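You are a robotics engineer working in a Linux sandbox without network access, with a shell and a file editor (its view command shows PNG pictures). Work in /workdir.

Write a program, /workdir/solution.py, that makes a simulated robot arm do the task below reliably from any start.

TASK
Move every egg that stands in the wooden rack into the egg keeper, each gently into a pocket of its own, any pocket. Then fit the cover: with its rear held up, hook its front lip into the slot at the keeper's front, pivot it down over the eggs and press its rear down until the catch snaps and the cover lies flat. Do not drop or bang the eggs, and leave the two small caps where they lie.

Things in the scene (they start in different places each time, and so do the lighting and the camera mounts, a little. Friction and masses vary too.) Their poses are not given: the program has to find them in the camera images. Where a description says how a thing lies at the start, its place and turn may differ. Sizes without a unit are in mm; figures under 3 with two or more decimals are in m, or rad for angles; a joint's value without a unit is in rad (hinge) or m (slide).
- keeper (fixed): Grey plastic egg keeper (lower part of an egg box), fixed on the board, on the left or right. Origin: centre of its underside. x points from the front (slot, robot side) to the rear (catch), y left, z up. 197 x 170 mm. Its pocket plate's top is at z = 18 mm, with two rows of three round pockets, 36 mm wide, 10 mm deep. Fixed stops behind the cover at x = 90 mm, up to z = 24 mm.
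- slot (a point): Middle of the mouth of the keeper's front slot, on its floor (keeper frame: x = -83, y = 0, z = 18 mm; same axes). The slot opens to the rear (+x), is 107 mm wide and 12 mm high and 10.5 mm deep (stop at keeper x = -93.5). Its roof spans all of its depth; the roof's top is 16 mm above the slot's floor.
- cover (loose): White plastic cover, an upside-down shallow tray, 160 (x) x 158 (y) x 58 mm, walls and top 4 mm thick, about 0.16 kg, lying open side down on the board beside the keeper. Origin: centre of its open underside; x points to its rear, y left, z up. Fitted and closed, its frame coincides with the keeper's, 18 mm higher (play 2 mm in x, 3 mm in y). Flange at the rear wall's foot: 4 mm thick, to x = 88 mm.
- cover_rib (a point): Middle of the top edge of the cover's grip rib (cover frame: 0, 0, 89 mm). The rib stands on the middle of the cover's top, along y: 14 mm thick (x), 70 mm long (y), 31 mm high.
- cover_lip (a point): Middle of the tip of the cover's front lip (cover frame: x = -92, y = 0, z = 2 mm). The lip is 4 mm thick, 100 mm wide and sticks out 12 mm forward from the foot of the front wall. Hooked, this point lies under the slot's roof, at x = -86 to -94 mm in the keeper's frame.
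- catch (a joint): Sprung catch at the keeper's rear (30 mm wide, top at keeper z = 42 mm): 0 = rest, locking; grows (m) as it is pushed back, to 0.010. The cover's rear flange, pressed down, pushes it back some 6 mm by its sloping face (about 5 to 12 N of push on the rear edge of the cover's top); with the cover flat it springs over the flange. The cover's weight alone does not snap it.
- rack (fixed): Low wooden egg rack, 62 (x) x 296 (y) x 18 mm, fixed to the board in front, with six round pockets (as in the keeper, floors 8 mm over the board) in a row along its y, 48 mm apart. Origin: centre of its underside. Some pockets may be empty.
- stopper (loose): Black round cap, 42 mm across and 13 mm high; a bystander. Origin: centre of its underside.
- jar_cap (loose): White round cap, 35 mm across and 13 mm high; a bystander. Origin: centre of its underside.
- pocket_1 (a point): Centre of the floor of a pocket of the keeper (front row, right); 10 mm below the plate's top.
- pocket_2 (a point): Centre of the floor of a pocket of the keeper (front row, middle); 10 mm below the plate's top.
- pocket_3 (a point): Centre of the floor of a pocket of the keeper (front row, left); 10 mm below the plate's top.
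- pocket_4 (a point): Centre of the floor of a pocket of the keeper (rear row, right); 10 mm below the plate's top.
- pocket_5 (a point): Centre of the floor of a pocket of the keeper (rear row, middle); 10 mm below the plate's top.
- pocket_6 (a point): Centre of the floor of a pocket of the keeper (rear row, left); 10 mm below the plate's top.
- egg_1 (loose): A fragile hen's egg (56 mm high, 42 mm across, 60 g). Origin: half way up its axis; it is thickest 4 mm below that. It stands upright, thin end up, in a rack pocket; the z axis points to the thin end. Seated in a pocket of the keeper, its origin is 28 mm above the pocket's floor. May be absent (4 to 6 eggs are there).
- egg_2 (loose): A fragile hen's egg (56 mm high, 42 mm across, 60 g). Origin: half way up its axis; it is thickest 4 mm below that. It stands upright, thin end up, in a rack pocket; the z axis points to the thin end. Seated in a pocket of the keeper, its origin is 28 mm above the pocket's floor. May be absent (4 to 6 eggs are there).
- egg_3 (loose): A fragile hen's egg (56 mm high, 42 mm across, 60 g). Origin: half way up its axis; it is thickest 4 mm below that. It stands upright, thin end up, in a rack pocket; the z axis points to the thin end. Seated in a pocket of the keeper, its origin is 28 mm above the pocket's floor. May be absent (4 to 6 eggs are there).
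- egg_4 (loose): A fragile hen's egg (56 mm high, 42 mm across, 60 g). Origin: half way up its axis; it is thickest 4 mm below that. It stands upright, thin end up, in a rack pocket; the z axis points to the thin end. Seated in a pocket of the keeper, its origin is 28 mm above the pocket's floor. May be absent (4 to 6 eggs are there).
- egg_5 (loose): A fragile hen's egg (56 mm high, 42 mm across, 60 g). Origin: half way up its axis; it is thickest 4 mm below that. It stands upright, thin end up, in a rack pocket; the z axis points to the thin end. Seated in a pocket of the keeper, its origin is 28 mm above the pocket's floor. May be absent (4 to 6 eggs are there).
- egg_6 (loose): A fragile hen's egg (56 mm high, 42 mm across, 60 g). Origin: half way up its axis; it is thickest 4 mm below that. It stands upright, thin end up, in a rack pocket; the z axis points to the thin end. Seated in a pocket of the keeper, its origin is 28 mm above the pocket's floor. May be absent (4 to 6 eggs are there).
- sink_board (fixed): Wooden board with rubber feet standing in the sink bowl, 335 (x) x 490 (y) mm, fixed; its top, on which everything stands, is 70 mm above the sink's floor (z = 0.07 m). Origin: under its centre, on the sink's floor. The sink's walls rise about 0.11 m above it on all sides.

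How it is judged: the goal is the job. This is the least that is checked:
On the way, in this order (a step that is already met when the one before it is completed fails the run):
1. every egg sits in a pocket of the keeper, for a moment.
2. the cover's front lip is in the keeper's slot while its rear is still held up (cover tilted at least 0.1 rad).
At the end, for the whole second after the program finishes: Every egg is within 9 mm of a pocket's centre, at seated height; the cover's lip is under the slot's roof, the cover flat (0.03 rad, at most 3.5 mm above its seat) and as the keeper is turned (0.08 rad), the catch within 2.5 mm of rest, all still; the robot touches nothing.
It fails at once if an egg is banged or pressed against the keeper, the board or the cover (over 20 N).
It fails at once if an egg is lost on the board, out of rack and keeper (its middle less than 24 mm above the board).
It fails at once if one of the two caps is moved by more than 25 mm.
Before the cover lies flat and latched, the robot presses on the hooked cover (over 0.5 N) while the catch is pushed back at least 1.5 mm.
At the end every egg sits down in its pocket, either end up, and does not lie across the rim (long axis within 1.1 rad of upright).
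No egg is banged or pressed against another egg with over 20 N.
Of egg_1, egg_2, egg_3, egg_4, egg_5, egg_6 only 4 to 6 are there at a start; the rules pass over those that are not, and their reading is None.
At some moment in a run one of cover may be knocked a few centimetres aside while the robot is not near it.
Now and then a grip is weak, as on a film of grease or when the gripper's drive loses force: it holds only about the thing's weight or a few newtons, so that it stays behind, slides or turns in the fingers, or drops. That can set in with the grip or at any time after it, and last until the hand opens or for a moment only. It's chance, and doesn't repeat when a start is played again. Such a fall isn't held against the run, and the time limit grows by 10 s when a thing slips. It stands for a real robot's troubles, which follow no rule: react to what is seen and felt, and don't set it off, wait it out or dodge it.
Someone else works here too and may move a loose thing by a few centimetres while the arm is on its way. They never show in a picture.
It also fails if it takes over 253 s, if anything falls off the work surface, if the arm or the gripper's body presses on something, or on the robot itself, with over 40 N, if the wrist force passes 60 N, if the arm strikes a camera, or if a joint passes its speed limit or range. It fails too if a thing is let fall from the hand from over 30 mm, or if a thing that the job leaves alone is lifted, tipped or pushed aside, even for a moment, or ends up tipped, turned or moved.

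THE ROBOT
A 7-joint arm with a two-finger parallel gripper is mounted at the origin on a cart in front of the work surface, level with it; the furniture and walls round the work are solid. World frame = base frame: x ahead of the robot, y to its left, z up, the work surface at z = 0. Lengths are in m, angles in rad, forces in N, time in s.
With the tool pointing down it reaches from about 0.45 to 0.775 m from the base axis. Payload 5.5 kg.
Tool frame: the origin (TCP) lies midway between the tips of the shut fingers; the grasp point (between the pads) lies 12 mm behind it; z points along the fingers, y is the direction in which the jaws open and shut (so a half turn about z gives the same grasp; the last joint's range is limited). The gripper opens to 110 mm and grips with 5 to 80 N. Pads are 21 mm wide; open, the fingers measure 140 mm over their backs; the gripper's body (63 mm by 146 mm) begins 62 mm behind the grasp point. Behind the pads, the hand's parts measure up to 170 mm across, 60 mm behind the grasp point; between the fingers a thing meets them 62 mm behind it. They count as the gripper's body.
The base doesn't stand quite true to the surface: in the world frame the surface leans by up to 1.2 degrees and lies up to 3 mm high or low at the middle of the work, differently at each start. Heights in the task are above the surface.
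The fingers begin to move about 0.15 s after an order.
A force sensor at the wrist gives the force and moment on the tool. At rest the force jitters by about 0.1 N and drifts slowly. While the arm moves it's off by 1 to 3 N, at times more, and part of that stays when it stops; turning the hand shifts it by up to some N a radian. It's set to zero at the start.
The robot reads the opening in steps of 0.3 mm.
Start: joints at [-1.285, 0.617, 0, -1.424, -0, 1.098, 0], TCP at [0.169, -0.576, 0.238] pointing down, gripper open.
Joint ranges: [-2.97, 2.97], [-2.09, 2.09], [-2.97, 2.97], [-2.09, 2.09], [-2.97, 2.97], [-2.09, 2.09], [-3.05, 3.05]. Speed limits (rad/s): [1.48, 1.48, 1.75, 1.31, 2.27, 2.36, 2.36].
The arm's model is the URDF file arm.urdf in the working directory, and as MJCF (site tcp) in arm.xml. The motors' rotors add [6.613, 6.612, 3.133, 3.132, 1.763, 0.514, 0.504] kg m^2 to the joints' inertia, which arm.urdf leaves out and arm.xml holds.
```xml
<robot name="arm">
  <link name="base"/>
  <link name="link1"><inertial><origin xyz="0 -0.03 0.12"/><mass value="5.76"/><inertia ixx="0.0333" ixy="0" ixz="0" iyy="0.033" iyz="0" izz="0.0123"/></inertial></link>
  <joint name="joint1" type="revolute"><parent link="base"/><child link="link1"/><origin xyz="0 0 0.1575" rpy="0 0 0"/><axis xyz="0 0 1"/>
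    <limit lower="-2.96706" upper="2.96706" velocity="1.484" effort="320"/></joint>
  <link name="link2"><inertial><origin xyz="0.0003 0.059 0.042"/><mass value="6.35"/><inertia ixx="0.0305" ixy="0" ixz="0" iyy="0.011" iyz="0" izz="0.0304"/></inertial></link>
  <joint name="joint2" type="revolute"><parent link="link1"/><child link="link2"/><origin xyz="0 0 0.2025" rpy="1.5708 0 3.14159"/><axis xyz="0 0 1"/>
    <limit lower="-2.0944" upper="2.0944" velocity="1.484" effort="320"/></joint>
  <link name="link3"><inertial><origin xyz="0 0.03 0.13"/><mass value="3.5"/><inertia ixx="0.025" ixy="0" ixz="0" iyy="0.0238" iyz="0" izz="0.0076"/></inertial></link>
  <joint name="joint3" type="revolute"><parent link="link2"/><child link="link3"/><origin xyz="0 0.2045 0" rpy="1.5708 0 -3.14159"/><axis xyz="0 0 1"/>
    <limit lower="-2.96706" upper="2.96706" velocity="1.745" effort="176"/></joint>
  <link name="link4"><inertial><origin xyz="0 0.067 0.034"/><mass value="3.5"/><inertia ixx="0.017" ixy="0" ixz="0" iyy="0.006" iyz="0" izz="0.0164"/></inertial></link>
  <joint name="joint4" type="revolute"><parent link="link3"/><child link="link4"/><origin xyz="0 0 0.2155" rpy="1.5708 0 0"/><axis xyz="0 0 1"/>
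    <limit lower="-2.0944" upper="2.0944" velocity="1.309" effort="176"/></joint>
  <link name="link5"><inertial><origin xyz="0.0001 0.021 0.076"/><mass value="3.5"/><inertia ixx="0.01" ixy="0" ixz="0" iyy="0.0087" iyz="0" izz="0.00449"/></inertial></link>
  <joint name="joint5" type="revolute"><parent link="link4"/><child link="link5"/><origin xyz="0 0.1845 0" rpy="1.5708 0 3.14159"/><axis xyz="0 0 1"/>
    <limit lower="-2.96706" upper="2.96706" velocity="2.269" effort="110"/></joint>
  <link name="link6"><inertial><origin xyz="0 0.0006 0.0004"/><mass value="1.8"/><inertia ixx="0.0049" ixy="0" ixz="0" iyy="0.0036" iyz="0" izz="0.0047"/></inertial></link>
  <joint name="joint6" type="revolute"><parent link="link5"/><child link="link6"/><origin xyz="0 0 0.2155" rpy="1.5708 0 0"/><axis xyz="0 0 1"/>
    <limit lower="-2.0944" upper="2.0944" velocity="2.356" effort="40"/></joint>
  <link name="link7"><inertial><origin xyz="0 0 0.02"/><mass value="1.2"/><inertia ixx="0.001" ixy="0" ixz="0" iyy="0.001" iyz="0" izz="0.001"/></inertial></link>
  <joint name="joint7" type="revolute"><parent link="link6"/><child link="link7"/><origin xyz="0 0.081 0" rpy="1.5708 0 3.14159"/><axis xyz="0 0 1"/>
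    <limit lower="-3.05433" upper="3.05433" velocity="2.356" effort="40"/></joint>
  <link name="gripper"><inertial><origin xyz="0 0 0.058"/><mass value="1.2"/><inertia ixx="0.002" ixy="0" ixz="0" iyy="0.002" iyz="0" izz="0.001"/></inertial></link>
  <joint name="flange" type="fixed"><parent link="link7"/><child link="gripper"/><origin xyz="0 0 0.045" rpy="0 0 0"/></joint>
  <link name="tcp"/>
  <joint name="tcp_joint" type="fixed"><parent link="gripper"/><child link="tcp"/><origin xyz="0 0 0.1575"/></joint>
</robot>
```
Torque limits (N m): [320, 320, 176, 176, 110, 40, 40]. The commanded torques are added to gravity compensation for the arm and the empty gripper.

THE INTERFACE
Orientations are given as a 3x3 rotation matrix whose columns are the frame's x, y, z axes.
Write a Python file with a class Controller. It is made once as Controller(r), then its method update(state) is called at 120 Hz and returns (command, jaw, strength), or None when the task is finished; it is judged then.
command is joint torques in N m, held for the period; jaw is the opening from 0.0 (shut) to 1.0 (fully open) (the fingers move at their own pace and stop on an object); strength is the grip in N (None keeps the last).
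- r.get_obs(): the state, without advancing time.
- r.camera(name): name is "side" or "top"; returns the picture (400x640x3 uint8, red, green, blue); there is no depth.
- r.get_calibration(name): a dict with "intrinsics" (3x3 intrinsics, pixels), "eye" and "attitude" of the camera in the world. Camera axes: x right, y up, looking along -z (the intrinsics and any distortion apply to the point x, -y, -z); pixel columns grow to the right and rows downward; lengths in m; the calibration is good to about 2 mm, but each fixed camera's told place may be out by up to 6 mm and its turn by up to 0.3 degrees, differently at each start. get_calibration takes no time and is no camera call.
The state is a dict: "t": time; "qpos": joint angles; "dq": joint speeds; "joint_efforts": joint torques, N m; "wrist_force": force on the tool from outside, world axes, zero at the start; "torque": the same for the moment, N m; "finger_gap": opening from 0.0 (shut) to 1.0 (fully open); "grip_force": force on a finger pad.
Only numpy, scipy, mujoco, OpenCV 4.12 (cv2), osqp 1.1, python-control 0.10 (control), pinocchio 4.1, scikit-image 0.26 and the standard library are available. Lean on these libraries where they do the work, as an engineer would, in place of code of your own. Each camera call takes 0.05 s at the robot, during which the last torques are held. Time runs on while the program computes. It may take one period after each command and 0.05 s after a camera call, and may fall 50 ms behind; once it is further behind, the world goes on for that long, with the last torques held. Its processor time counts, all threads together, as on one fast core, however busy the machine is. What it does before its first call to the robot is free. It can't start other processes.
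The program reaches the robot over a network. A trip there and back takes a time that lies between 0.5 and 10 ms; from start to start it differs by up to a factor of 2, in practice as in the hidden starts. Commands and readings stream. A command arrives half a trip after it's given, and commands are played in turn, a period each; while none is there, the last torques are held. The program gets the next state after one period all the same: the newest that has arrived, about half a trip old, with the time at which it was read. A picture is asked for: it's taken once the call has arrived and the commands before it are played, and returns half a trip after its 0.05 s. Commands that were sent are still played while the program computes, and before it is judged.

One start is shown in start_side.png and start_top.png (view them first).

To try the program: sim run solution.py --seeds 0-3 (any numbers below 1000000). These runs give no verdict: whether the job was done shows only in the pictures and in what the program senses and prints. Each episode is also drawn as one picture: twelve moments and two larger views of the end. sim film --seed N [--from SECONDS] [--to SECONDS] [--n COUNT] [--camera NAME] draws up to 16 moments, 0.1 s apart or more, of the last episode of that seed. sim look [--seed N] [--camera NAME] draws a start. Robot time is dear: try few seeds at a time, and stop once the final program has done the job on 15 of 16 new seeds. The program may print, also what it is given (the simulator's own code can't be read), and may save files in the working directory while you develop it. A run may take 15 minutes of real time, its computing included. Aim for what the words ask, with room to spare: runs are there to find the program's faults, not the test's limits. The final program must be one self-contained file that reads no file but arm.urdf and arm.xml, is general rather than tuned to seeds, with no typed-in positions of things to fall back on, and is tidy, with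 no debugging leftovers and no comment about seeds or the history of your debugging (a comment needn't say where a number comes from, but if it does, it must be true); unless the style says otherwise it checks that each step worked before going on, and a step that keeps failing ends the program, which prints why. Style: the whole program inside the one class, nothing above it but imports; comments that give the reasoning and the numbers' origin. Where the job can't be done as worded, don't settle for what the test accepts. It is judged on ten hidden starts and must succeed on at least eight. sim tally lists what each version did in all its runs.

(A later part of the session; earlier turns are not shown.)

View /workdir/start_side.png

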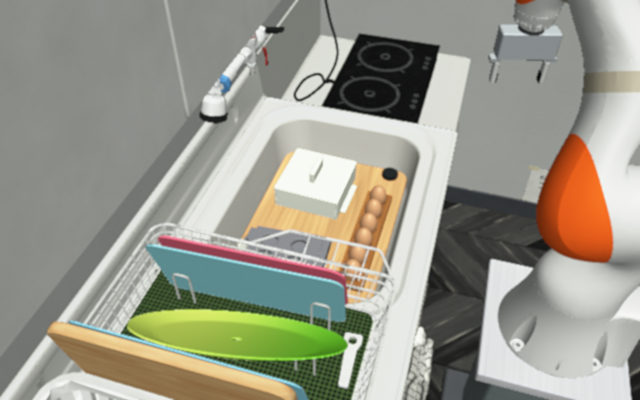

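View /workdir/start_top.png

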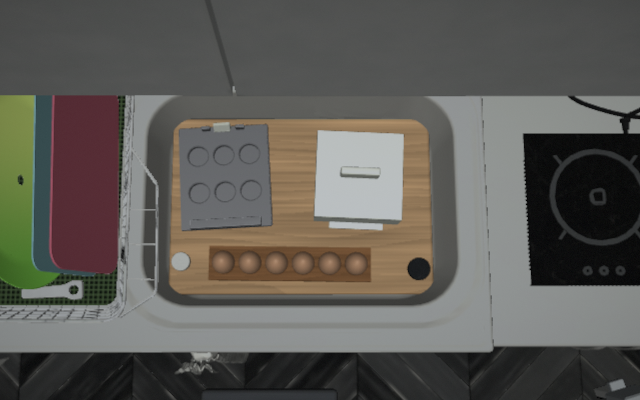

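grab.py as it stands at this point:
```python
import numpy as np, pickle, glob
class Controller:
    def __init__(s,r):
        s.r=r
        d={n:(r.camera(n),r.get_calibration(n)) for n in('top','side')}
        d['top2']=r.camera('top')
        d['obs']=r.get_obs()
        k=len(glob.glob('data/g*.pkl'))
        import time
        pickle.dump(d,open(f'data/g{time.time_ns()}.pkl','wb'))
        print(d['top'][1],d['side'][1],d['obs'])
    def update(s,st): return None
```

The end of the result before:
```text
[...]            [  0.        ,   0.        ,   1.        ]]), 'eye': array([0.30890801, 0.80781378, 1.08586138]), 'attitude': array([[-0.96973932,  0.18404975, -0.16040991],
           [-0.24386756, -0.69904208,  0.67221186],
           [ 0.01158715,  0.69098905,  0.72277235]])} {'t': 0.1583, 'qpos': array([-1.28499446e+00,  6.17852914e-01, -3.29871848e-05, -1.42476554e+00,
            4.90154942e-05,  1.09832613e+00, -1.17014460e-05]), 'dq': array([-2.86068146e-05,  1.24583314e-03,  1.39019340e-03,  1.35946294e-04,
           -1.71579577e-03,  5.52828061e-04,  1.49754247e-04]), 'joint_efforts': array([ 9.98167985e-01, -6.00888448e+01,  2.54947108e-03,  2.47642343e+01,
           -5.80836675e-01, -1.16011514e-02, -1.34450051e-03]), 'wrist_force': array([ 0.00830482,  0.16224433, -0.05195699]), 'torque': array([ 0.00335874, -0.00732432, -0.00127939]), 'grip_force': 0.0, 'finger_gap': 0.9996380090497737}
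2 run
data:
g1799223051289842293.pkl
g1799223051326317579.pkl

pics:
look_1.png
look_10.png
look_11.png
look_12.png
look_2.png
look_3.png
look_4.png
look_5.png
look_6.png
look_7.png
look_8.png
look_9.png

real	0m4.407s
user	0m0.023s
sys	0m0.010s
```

```bash
cd /workdir; rm data/*; sed -i '/print/d' grab.py; for s in $(seq 0 23); do sim run grab.py --seeds $s >/dev/null; mv data/g1*.pkl data/s$s.pkl; done; python -c "
import pickle,cv2,numpy as np
d=pickle.load(open('data/s0.pkl','rb'))
a=d['top'][0];print((a.astype(float)-d['top2']).std())
cv2.imwrite('m.png',cv2.resize(a[90:310,160:470,::-1],None,fx=5,fy=5,interpolation=cv2.INTER_CUBIC))
ims=[pickle.load(open(f'data/s{i}.pkl','rb'))['side'][0][90:330,200:460,::-1] for i in range(6)]
c=[cv2.resize(i,None,fx=2,fy=2,interpolation=cv2.INTER_CUBIC) for i in ims]
cv2.imwrite('m2.png',np.vstack([np.hstack(c[k:k+3]) for k in (0,3)]))
"
```

View /workdir/m.png

View /workdir/m2.png

```text
0.9255073835418559
```

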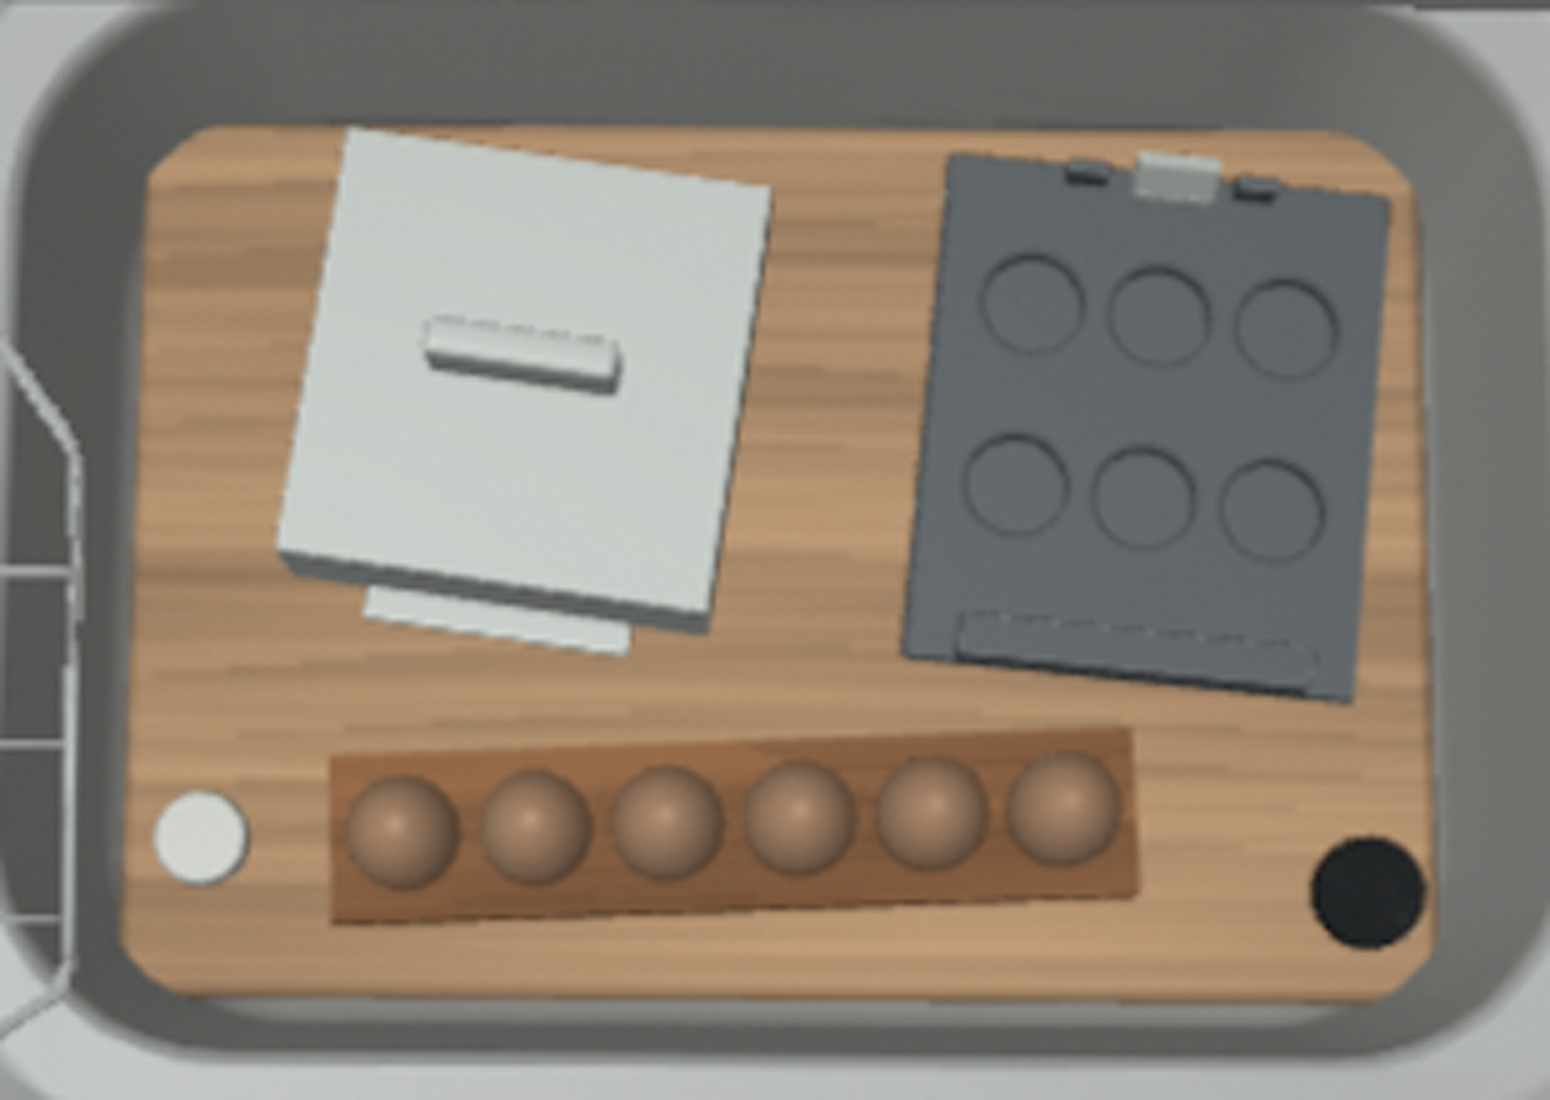

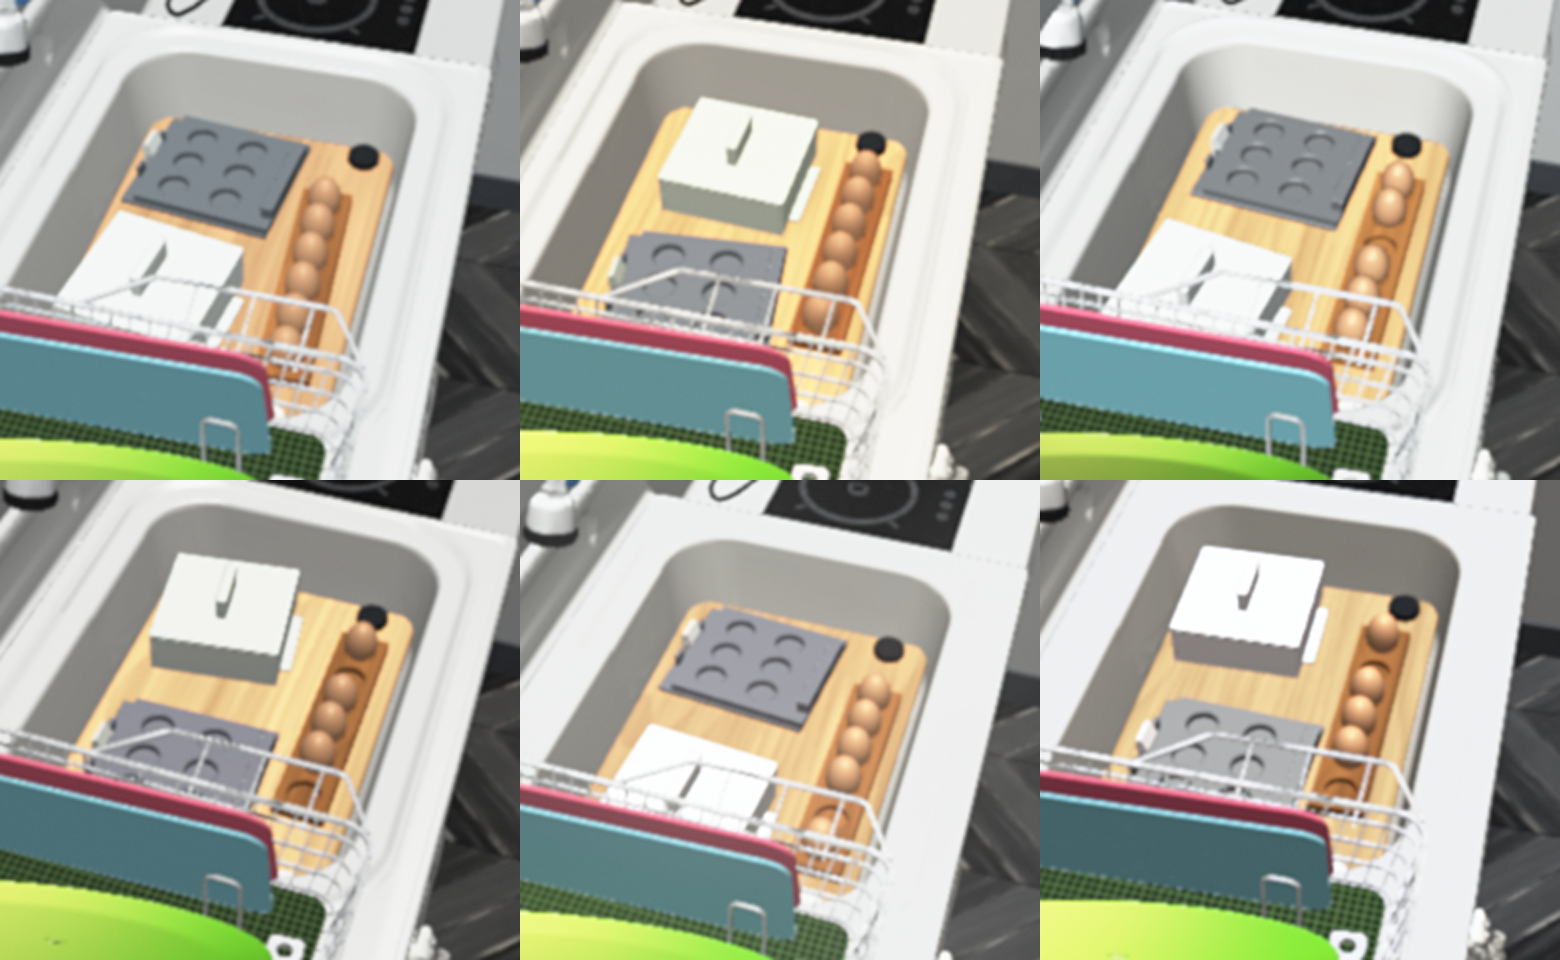

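```bash
cd /workdir; cat > u.py <<'E'
import pickle,cv2,numpy as np
def load(s): return pickle.load(open(f'data/s{s}.pkl','rb'))
def proj(c,P):
    p=(np.asarray(P)-c['eye'])@c['attitude']*[1,-1,-1]
    p=p@c['intrinsics'].T
    return p[...,:2]/p[...,2:]
def rect(im,c,z,x0=.3,x1=.9,y0=-.45,y1=.35,res=.0005):
    X,Y=np.meshgrid(np.arange(x1,x0,-res),np.arange(y1,y0,-res),indexing='ij')
    uv=proj(c,np.stack([X,Y,X*0+z],-1)).astype('f4')
    o=cv2.remap(im,uv,None,cv2.INTER_CUBIC)[...,::-1].copy()
    for x in np.arange(x0,x1,.05):
        r=int(round((x1-x)/res));cv2.line(o,(0,r),(o.shape[1],r),(0,255,0),1);cv2.putText(o,f'{x:.2f}',(0,r),0,.5,(0,0,255))
    for y in np.arange(y0,y1,.05):
        r=int(round((y1-y)/res));cv2.line(o,(r,0),(r,o.shape[0]),(0,255,0),1);cv2.putText(o,f'{y:.2f}',(r,12),0,.5,(0,0,255))
    return o
E
python -c "
from u import *
d=load(0)
cv2.imwrite('m.png',rect(*d['top'],.18))
cv2.imwrite('m2.png',rect(*d['top'],.07))
cv2.imwrite('m3.png',cv2.resize(d['side'][0][...,::-1],None,fx=2.5,fy=2.5,interpolation=cv2.INTER_CUBIC))
"
```

View /workdir/m.png

View /workdir/m2.png

View /workdir/m3.png

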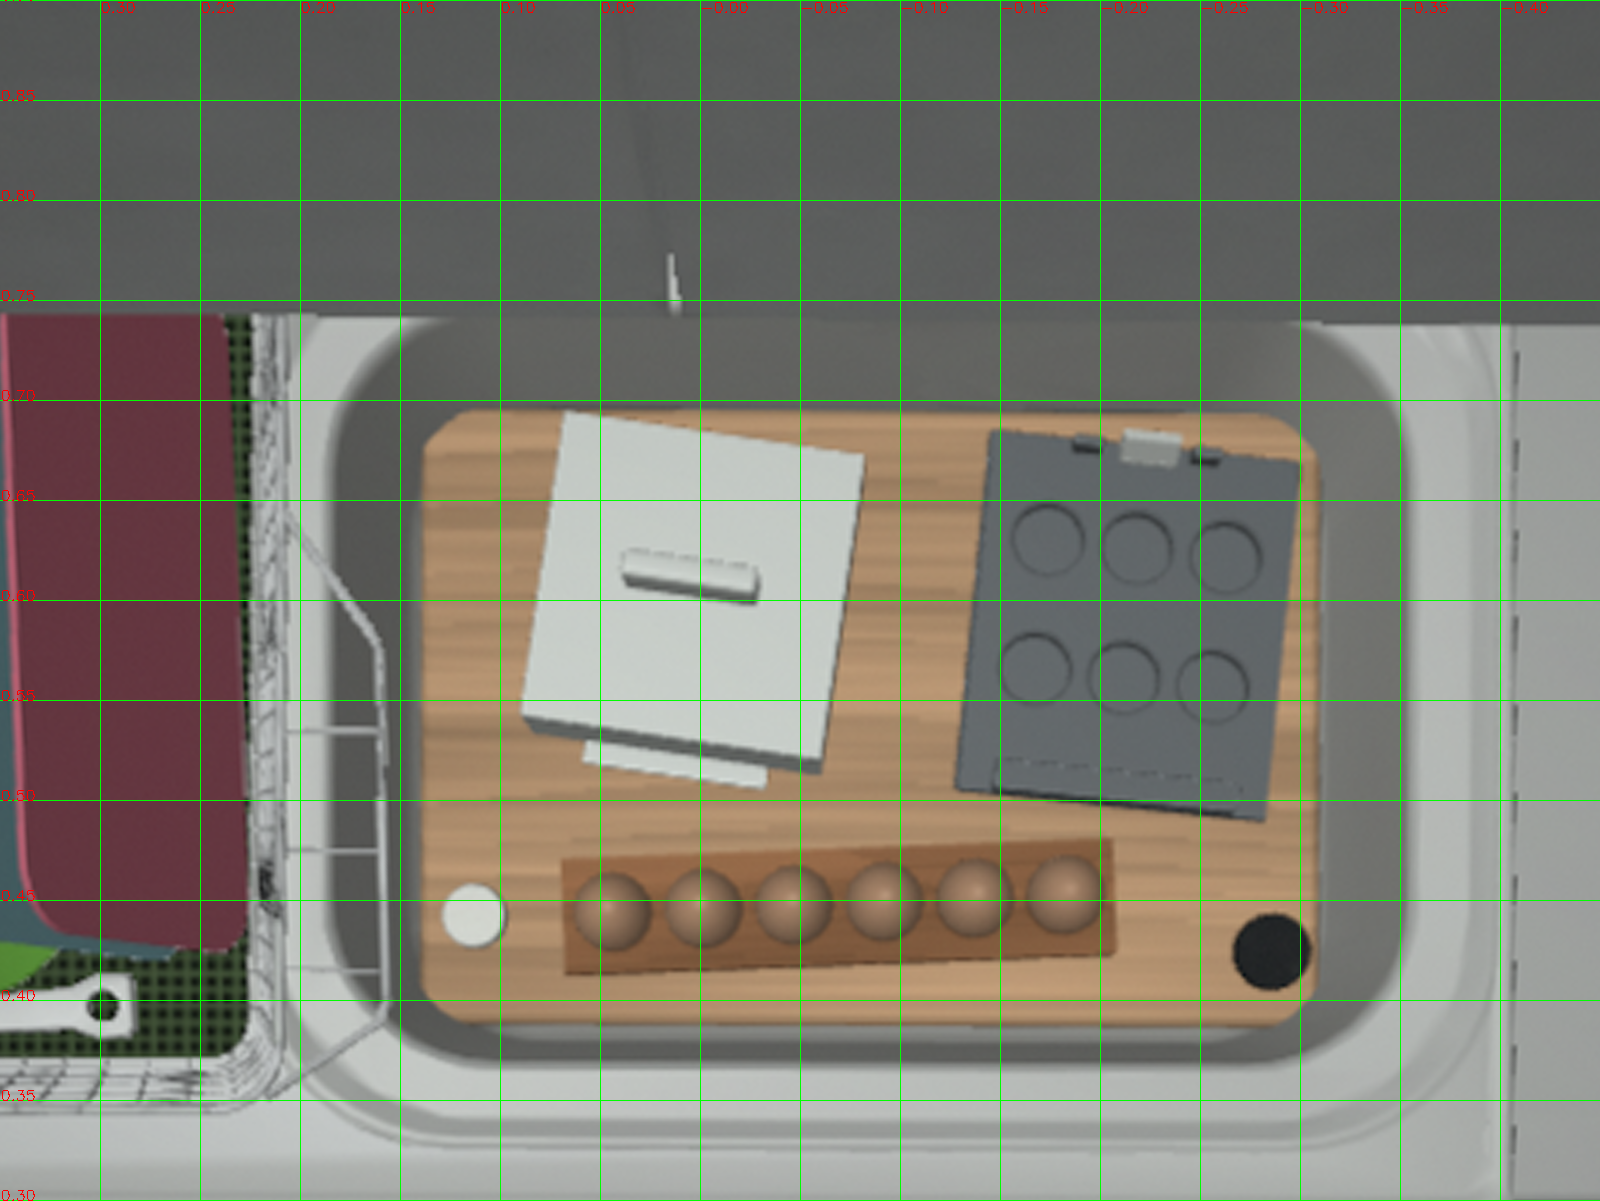

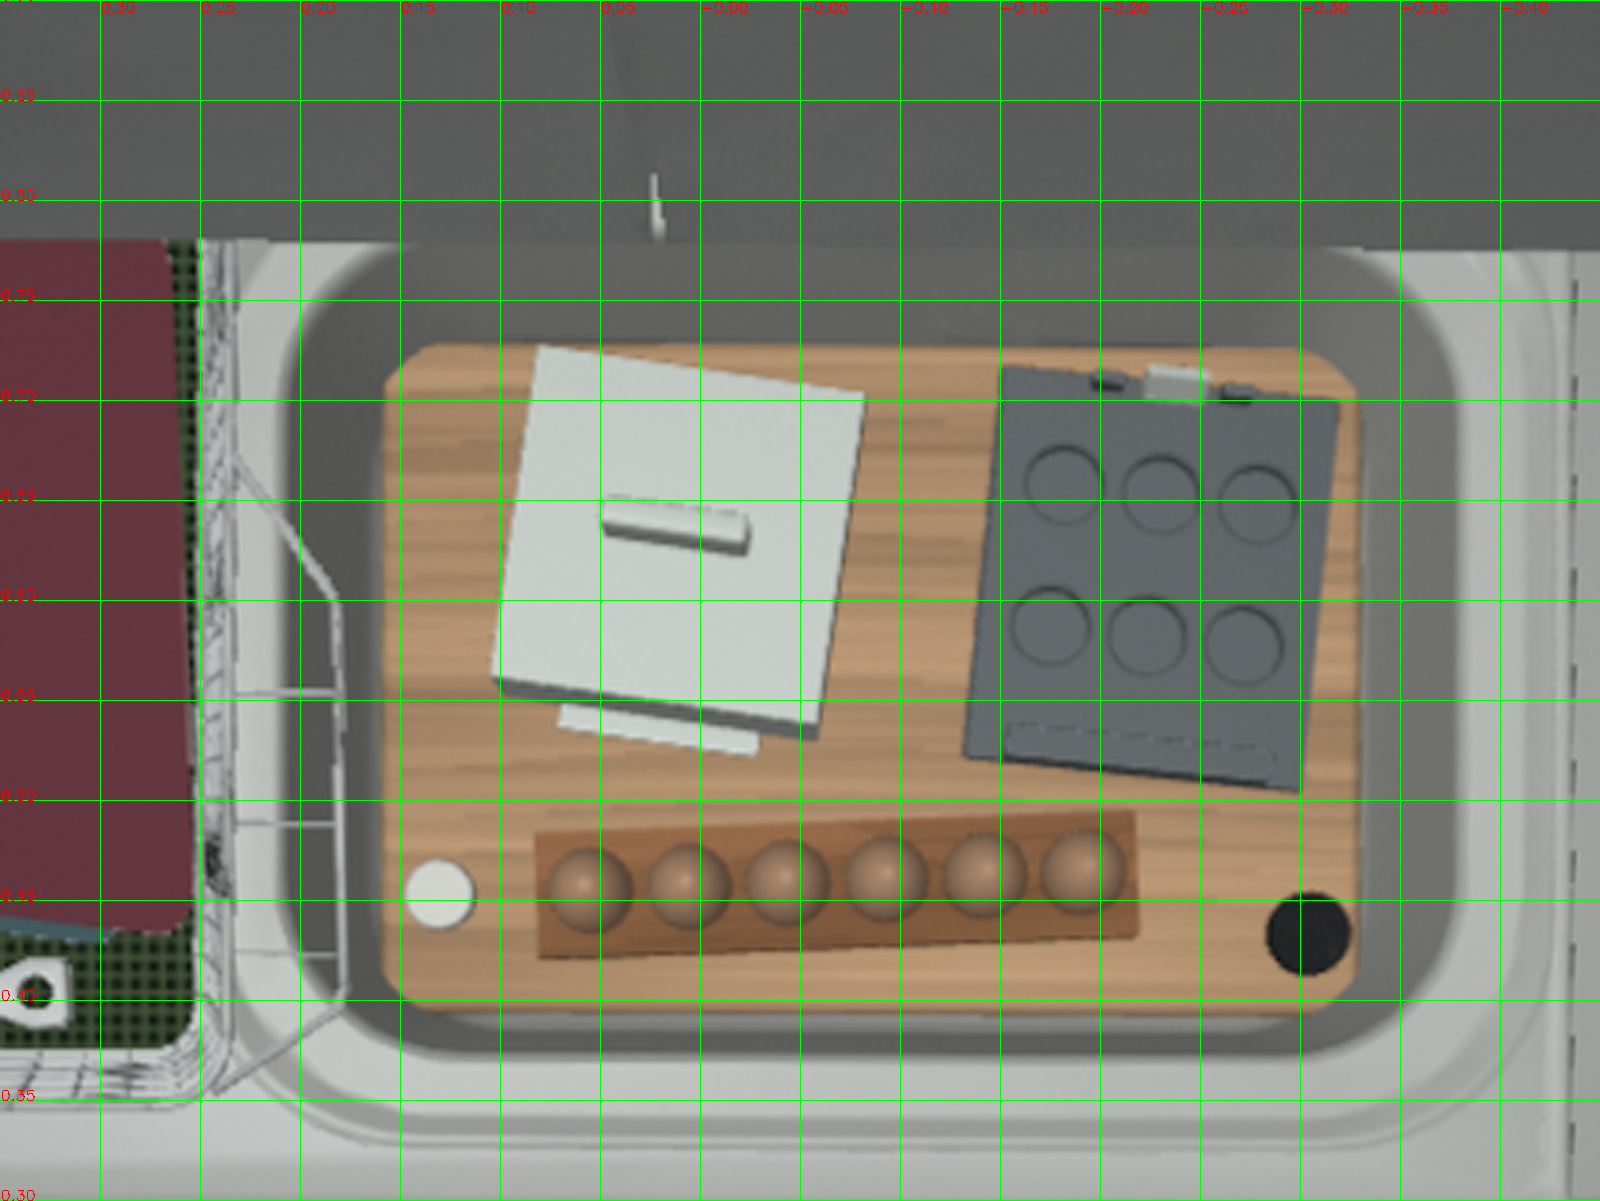

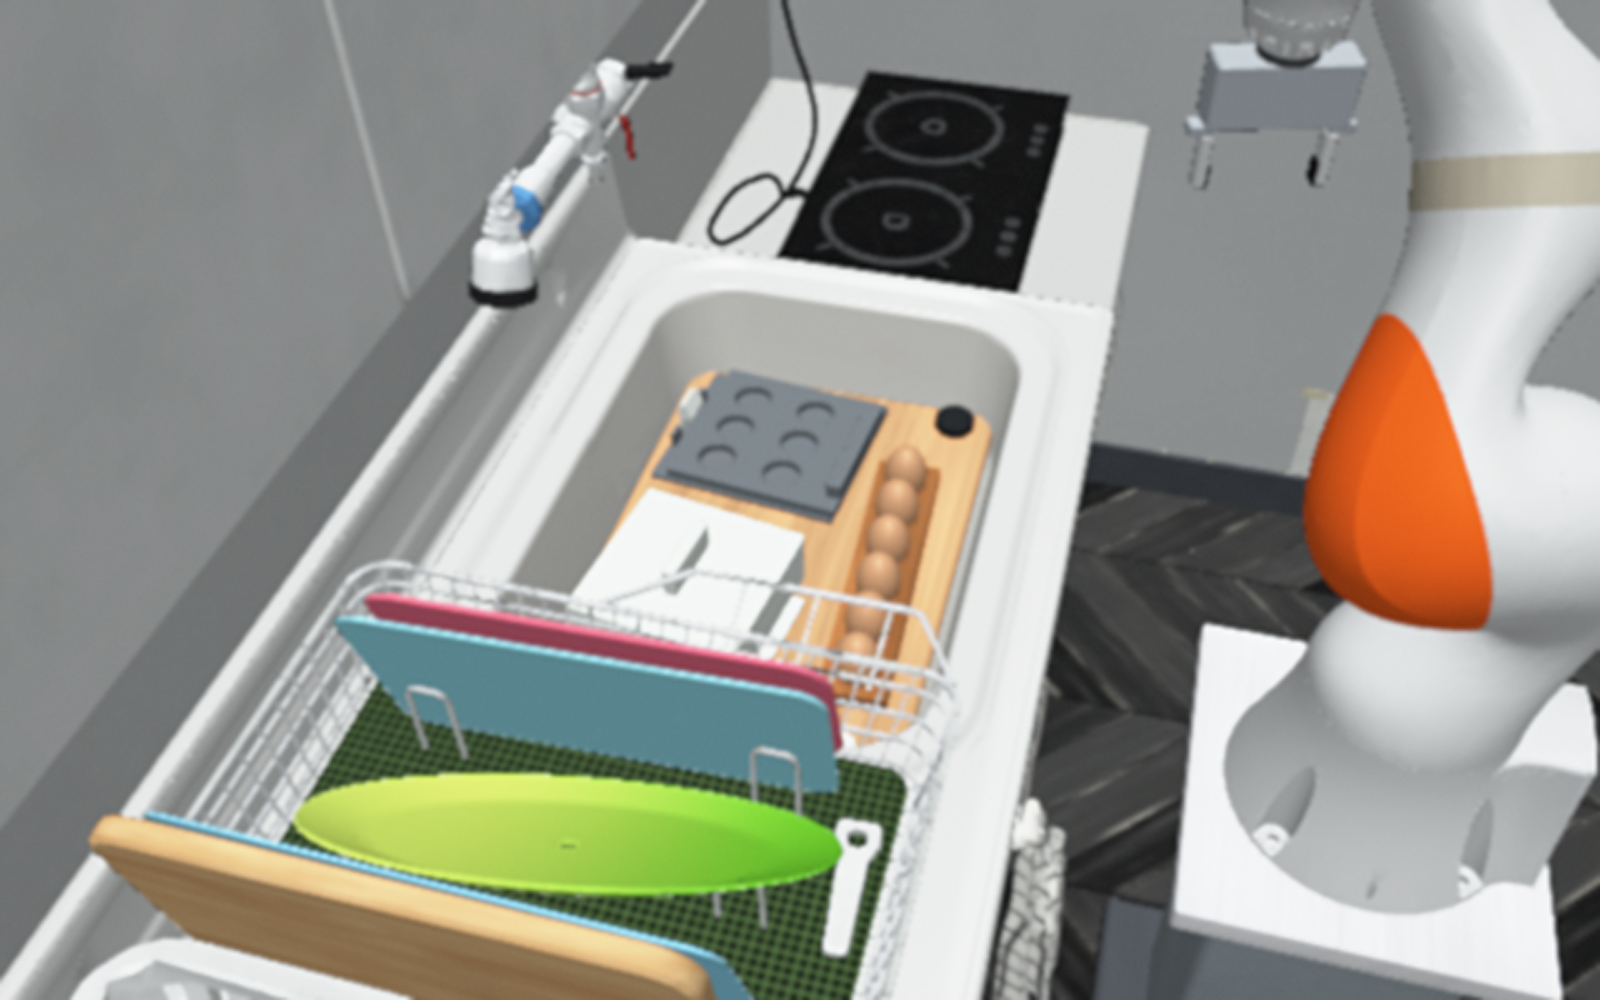

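```bash
cd /workdir; cat >> u.py <<'E'
def ray(c,uv):
    d=np.linalg.solve(c['intrinsics'],[*uv,1])*[1,-1,-1]
    d=c['attitude']@d; return d/np.linalg.norm(d)
def tri(c1,u1,c2,u2):
    a,b=ray(c1,u1),ray(c2,u2)
    t=np.linalg.lstsq(np.c_[a,-b],c2['eye']-c1['eye'],rcond=None)[0]
    return c1['eye']+a*t[0],c2['eye']+b*t[1]
def onz(c,uv,z):
    a=ray(c,uv);return c['eye']+a*(z-c['eye'][2])/a[2]
E
python -c "
from u import *
np.set_printoptions(precision=3,suppress=True)
d=load(0);T,S=d['top'][1],d['side'][1]
for p,s in(((.58,.162),(697,572)),((.39,.158),(918,610))):
  print(tri(T,proj(T,[*p,.18]),S,np.array(s)/2.5))
print(tri(T,proj(T,[.424,-.285,.18]),S,np.array((955,418))/2.5))
for s in ((1020,370),(1005,460),(985,540),(660,320),(600,440),(520,580),(850,305),(640,240),(1112,315)): print(s,onz(S,np.array(s)/2.5,.18))
for s in ((505,290),(660,68),(625,130)):print(s,[onz(S,np.array(s)/2.5,z) for z in (.4,.5,.6)])
ims=[rect(*load(s)['top'],.18,.33,.76,-.4,.24,.001) for s in range(12,24)]
cv2.imwrite('m.png',np.vstack([np.hstack(ims[k:k+3]) for k in (0,3,6,9)]))
"
```

View /workdir/m.png

```text
(array([0.559, 0.142, 0.282]), array([0.547, 0.14 , 0.279]))
(array([0.384, 0.138, 0.283]), array([0.38 , 0.138, 0.283]))
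(array([ 0.433, -0.303,  0.069]), array([ 0.426, -0.304,  0.069]))
(1020, 370) [ 0.362 -0.266  0.18 ]
(1005, 460) [ 0.355 -0.139  0.18 ]
(985, 540) [ 0.355 -0.038  0.18 ]
(660, 320) [ 0.724 -0.252  0.18 ]
(600, 440) [ 0.719 -0.072  0.18 ]
(520, 580) [0.722 0.105 0.18 ]
(850, 305) [ 0.545 -0.323  0.18 ]
(640, 240) [ 0.791 -0.376  0.18 ]
(1112, 315) [ 0.287 -0.372  0.18 ]
(505, 290) [array([ 0.743, -0.   ,  0.4  ]), array([0.673, 0.117, 0.5  ]), array([0.603, 0.235, 0.6  ])]
(660, 68) [array([ 0.74 , -0.353,  0.4  ]), array([ 0.671, -0.183,  0.5  ]), array([ 0.601, -0.013,  0.6  ])]
(625, 130) [array([ 0.734, -0.242,  0.4  ]), array([ 0.665, -0.089,  0.5  ]), array([0.597, 0.065, 0.6  ])]
```

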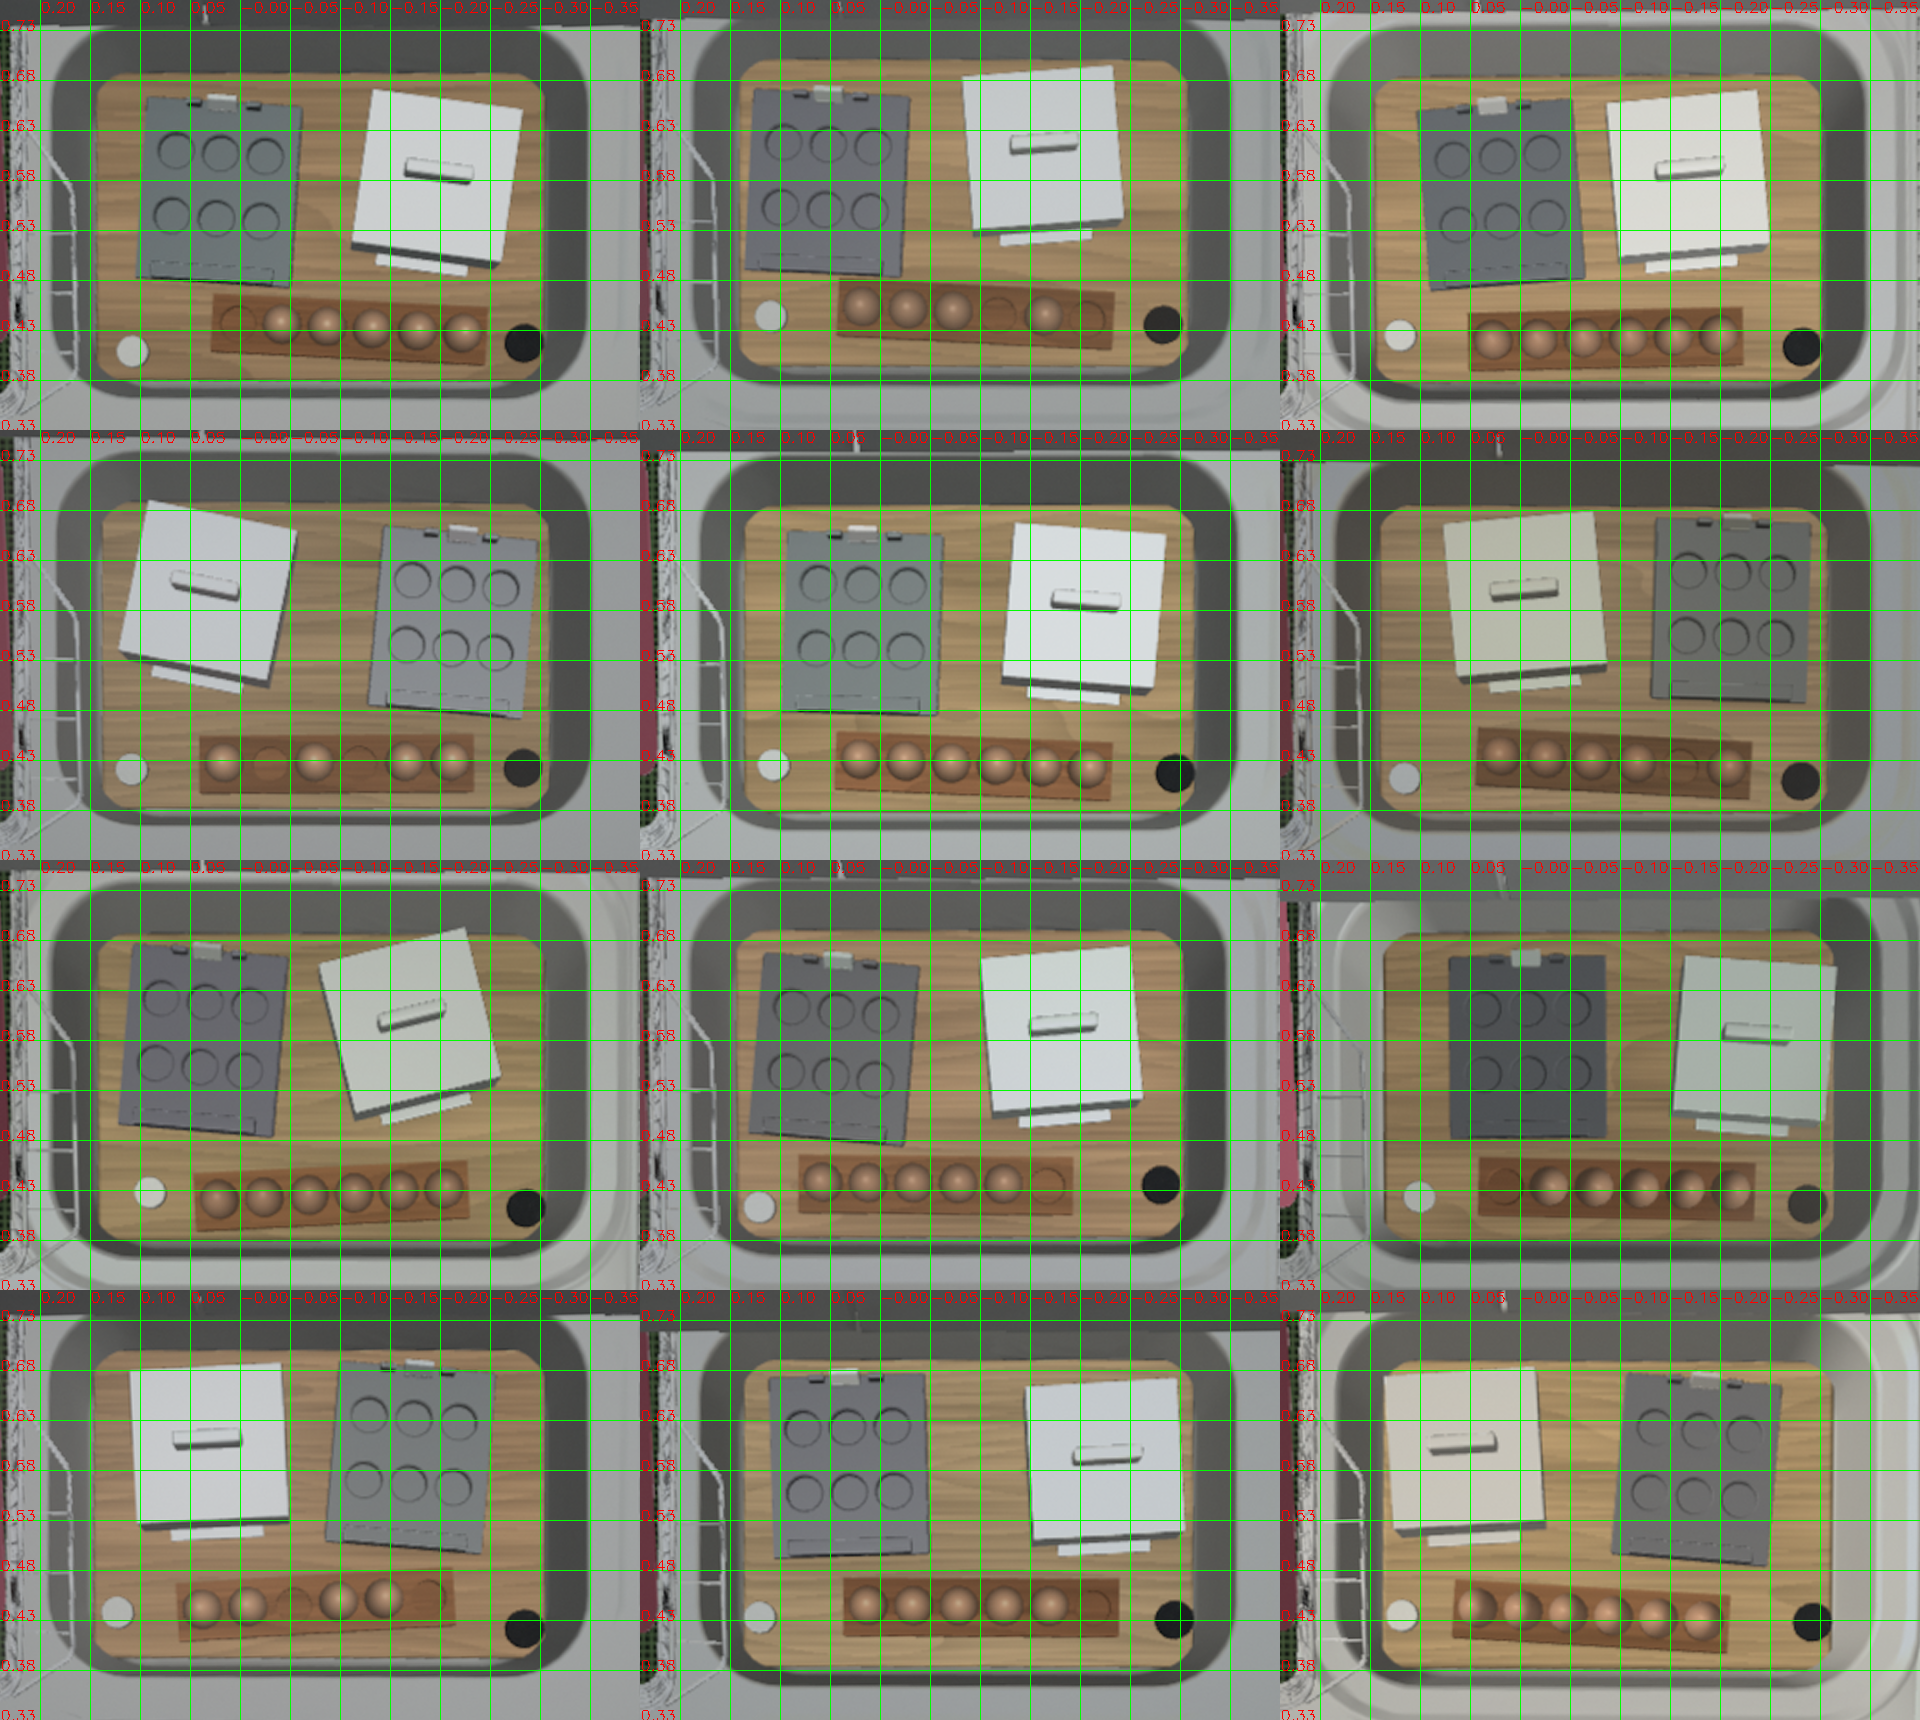

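```bash
cd /workdir; cat > base.py <<'E'
import numpy as np, mujoco, cv2, pickle
from scipy.spatial.transform import Rotation as Rot
class Base:
    DT=1/120
    def __init__(self,r):
        self.m=mujoco.MjModel.from_xml_path('arm.xml'); self.m.opt.gravity[:]=0
        self.d=mujoco.MjData(self.m)
        self.r=r; s=r.get_obs()
        self.q_ref=np.array(s['qpos']); self.q_old=self.q_ref.copy(); self.v_old=np.zeros(7)
        self.p_ref,self.R_ref=self.fk(self.q_ref)
        self.integ=np.zeros(7); self.jaw=1.; self.strength=10.; self.force=np.zeros(3)
        self.plan=self.job(); self.log=[]; self.pics={}
    def fk(self,q):
        self.d.qpos[:]=q; mujoco.mj_kinematics(self.m,self.d)
        return self.d.site_xpos[0].copy(),self.d.site_xmat[0].reshape(3,3).copy()
    def jac(self):
        mujoco.mj_comPos(self.m,self.d); J=np.zeros((6,7)); mujoco.mj_jacSite(self.m,self.d,J[:3],J[3:],0); return J
    def ik(self,p,R,q,n=2):
        q=q.copy(); f=[0,1,3,4,5,6]
        for _ in range(n):
            p0,R0=self.fk(q); e=np.r_[p-p0,cv2.Rodrigues(R@R0.T)[0].ravel()]
            J=self.jac()[:,f]; q[f]+=np.clip(np.linalg.solve(J.T@J+1e-6*np.eye(6),J.T@e),-.3,.3)
        return q
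    def aim(self,p,R):
        self.p_ref,self.R_ref=np.array(p,float),R; self.q_ref=self.ik(self.p_ref,R,self.q_ref)
    def update(self,s):
        self.s=s; self.p,self.R=self.fk(s['qpos']); self.force+=.4*(s['wrist_force']-self.force)
        try: next(self.plan)
        except StopIteration:
            pickle.dump((self.log,self.pics),open('run.pkl','wb')); return None
        v=(self.q_ref-self.q_old)/self.DT; a=(v-self.v_old)/self.DT
        self.q_old,self.v_old=self.q_ref.copy(),v
        self.d.qpos[:]=s['qpos']; self.d.qvel[:]=v; mujoco.mj_forward(self.m,self.d)
        e=self.q_ref-s['qpos']
        self.integ=np.clip(self.integ+1200*e*self.DT,-6,6)
        acc=np.clip(a,-8,8)+400*e+32*(v-s['dq'])+self.integ
        tau=np.zeros(7); mujoco.mj_mulM(self.m,self.d,tau,acc); tau+=self.d.qfrc_bias
        self.log.append(np.r_[s['t'],s['qpos'],s['dq'],self.q_ref,tau,self.p,self.p_ref,s['wrist_force'],s['torque'],s['finger_gap'],s['grip_force'],v,a])
        return tau,self.jaw,self.strength
    def wait(self,T):
        for _ in range(int(T/self.DT)): yield
    def ramp(self,T):
        u=np.linspace(0,1,int(T/self.DT)+2)[1:]; return u**3*(10-15*u+6*u*u)
    def movej(self,q,T):
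        q0=self.q_ref.copy()
        for u in self.ramp(T):
            self.q_ref=q0+u*(np.array(q)-q0); self.p_ref,self.R_ref=self.fk(self.q_ref); yield
    def move(self,p,R=None,T=1):
        p0,R0=self.p_ref,self.R_ref; R=R0 if R is None else R
        w=cv2.Rodrigues(R@R0.T)[0]
        for u in self.ramp(T):
            self.aim(p0+u*(np.array(p)-p0),cv2.Rodrigues(u*w)[0]@R0); yield
    def touch(self,d,L,v=.012,lim=4):
        d=np.array(d,float); yield from self.wait(.15); f0=self.force.copy(); p0=self.p_ref; x=0;k=0
        while x<L:
            k+=1; x+=v*min(1,k/20)*self.DT; self.aim(p0+d*x,self.R_ref); yield
            if (f0-self.force)@d>lim:
                p=self.p.copy(); yield from self.wait(.1); print('touch',d,np.round(p*1e3,1),np.round(self.p*1e3,1),np.round(self.force-f0,1),round(self.s['t'],1)); return p
        print('none',d,np.round(self.p*1e3,1))
    def snap(self,n):
        yield from self.wait(.2)
        self.pics[n]=(self.r.camera('top'),self.r.camera('side'),self.p.copy(),self.R.copy(),self.s['finger_gap'],self.s['qpos'].copy())
    def hand(self,yaw): # jaws along x at yaw 0
        return Rot.from_euler('z',yaw).as_matrix()@np.array([[0,1.,0],[1,0,0],[0,0,-1]])
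E
python -c "
from base import *
np.set_printoptions(precision=3,suppress=True)
class R:
  def get_obs(s): return dict(qpos=[-1.285, 0.617, 0, -1.424, -0, 1.098, 0])
Base.job=lambda s:0
b=Base(R());print(b.p_ref,b.R_ref)
for p in ([.3,-.42,.3],[.43,0,.095],[.45,-.1,.25],[.66,.11,.095],[.66,-.28,.095],[.69,-.24,.15]):
  print(b.ik(np.array(p),b.hand(0),np.array([0,.6,0,-1.4,0,1.1,1.5]),30))
print(b.fk([-.3,-.6,0,-1.6,0,.57,1.57]))
from u import *
d=load(0);T,S=d['top'][1],d['side'][1]
a=ray(T,proj(T,[.742,0,.18]))
for s in((410,298),(640,0),(0,830)):
  b=ray(S,np.array(s)/2.5); t=np.linalg.solve(np.c_[a,-b][[0,2]],(S['eye']-T['eye'])[[0,2]]);print(S['eye']+b*t[1])
"
```

```text
[ 0.169 -0.576  0.238] [[-0.282  0.959  0.001]
 [ 0.959  0.282 -0.002]
 [-0.003  0.    -1.   ]]
[-0.951  0.373  0.    -1.63  -0.     1.138  0.62 ]
[-0.     0.549  0.    -2.037 -0.     0.556  1.571]
[-0.219  0.316  0.    -1.854 -0.     0.971  1.352]
[ 0.165  0.944  0.    -1.232 -0.     0.965  1.736]
[-0.401  1.052  0.    -1.013  0.     1.077  1.17 ]
[-0.335  1.021  0.    -0.923  0.     1.197  1.236]
(array([ 0.366, -0.113,  0.923]), array([[ 0.296, -0.001,  0.955],
       [ 0.955,  0.001, -0.296],
       [-0.001,  1.   ,  0.001]]))
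[0.562 0.38  0.711]
[0.564 0.098 0.705]
[0.56  0.643 0.716]
```

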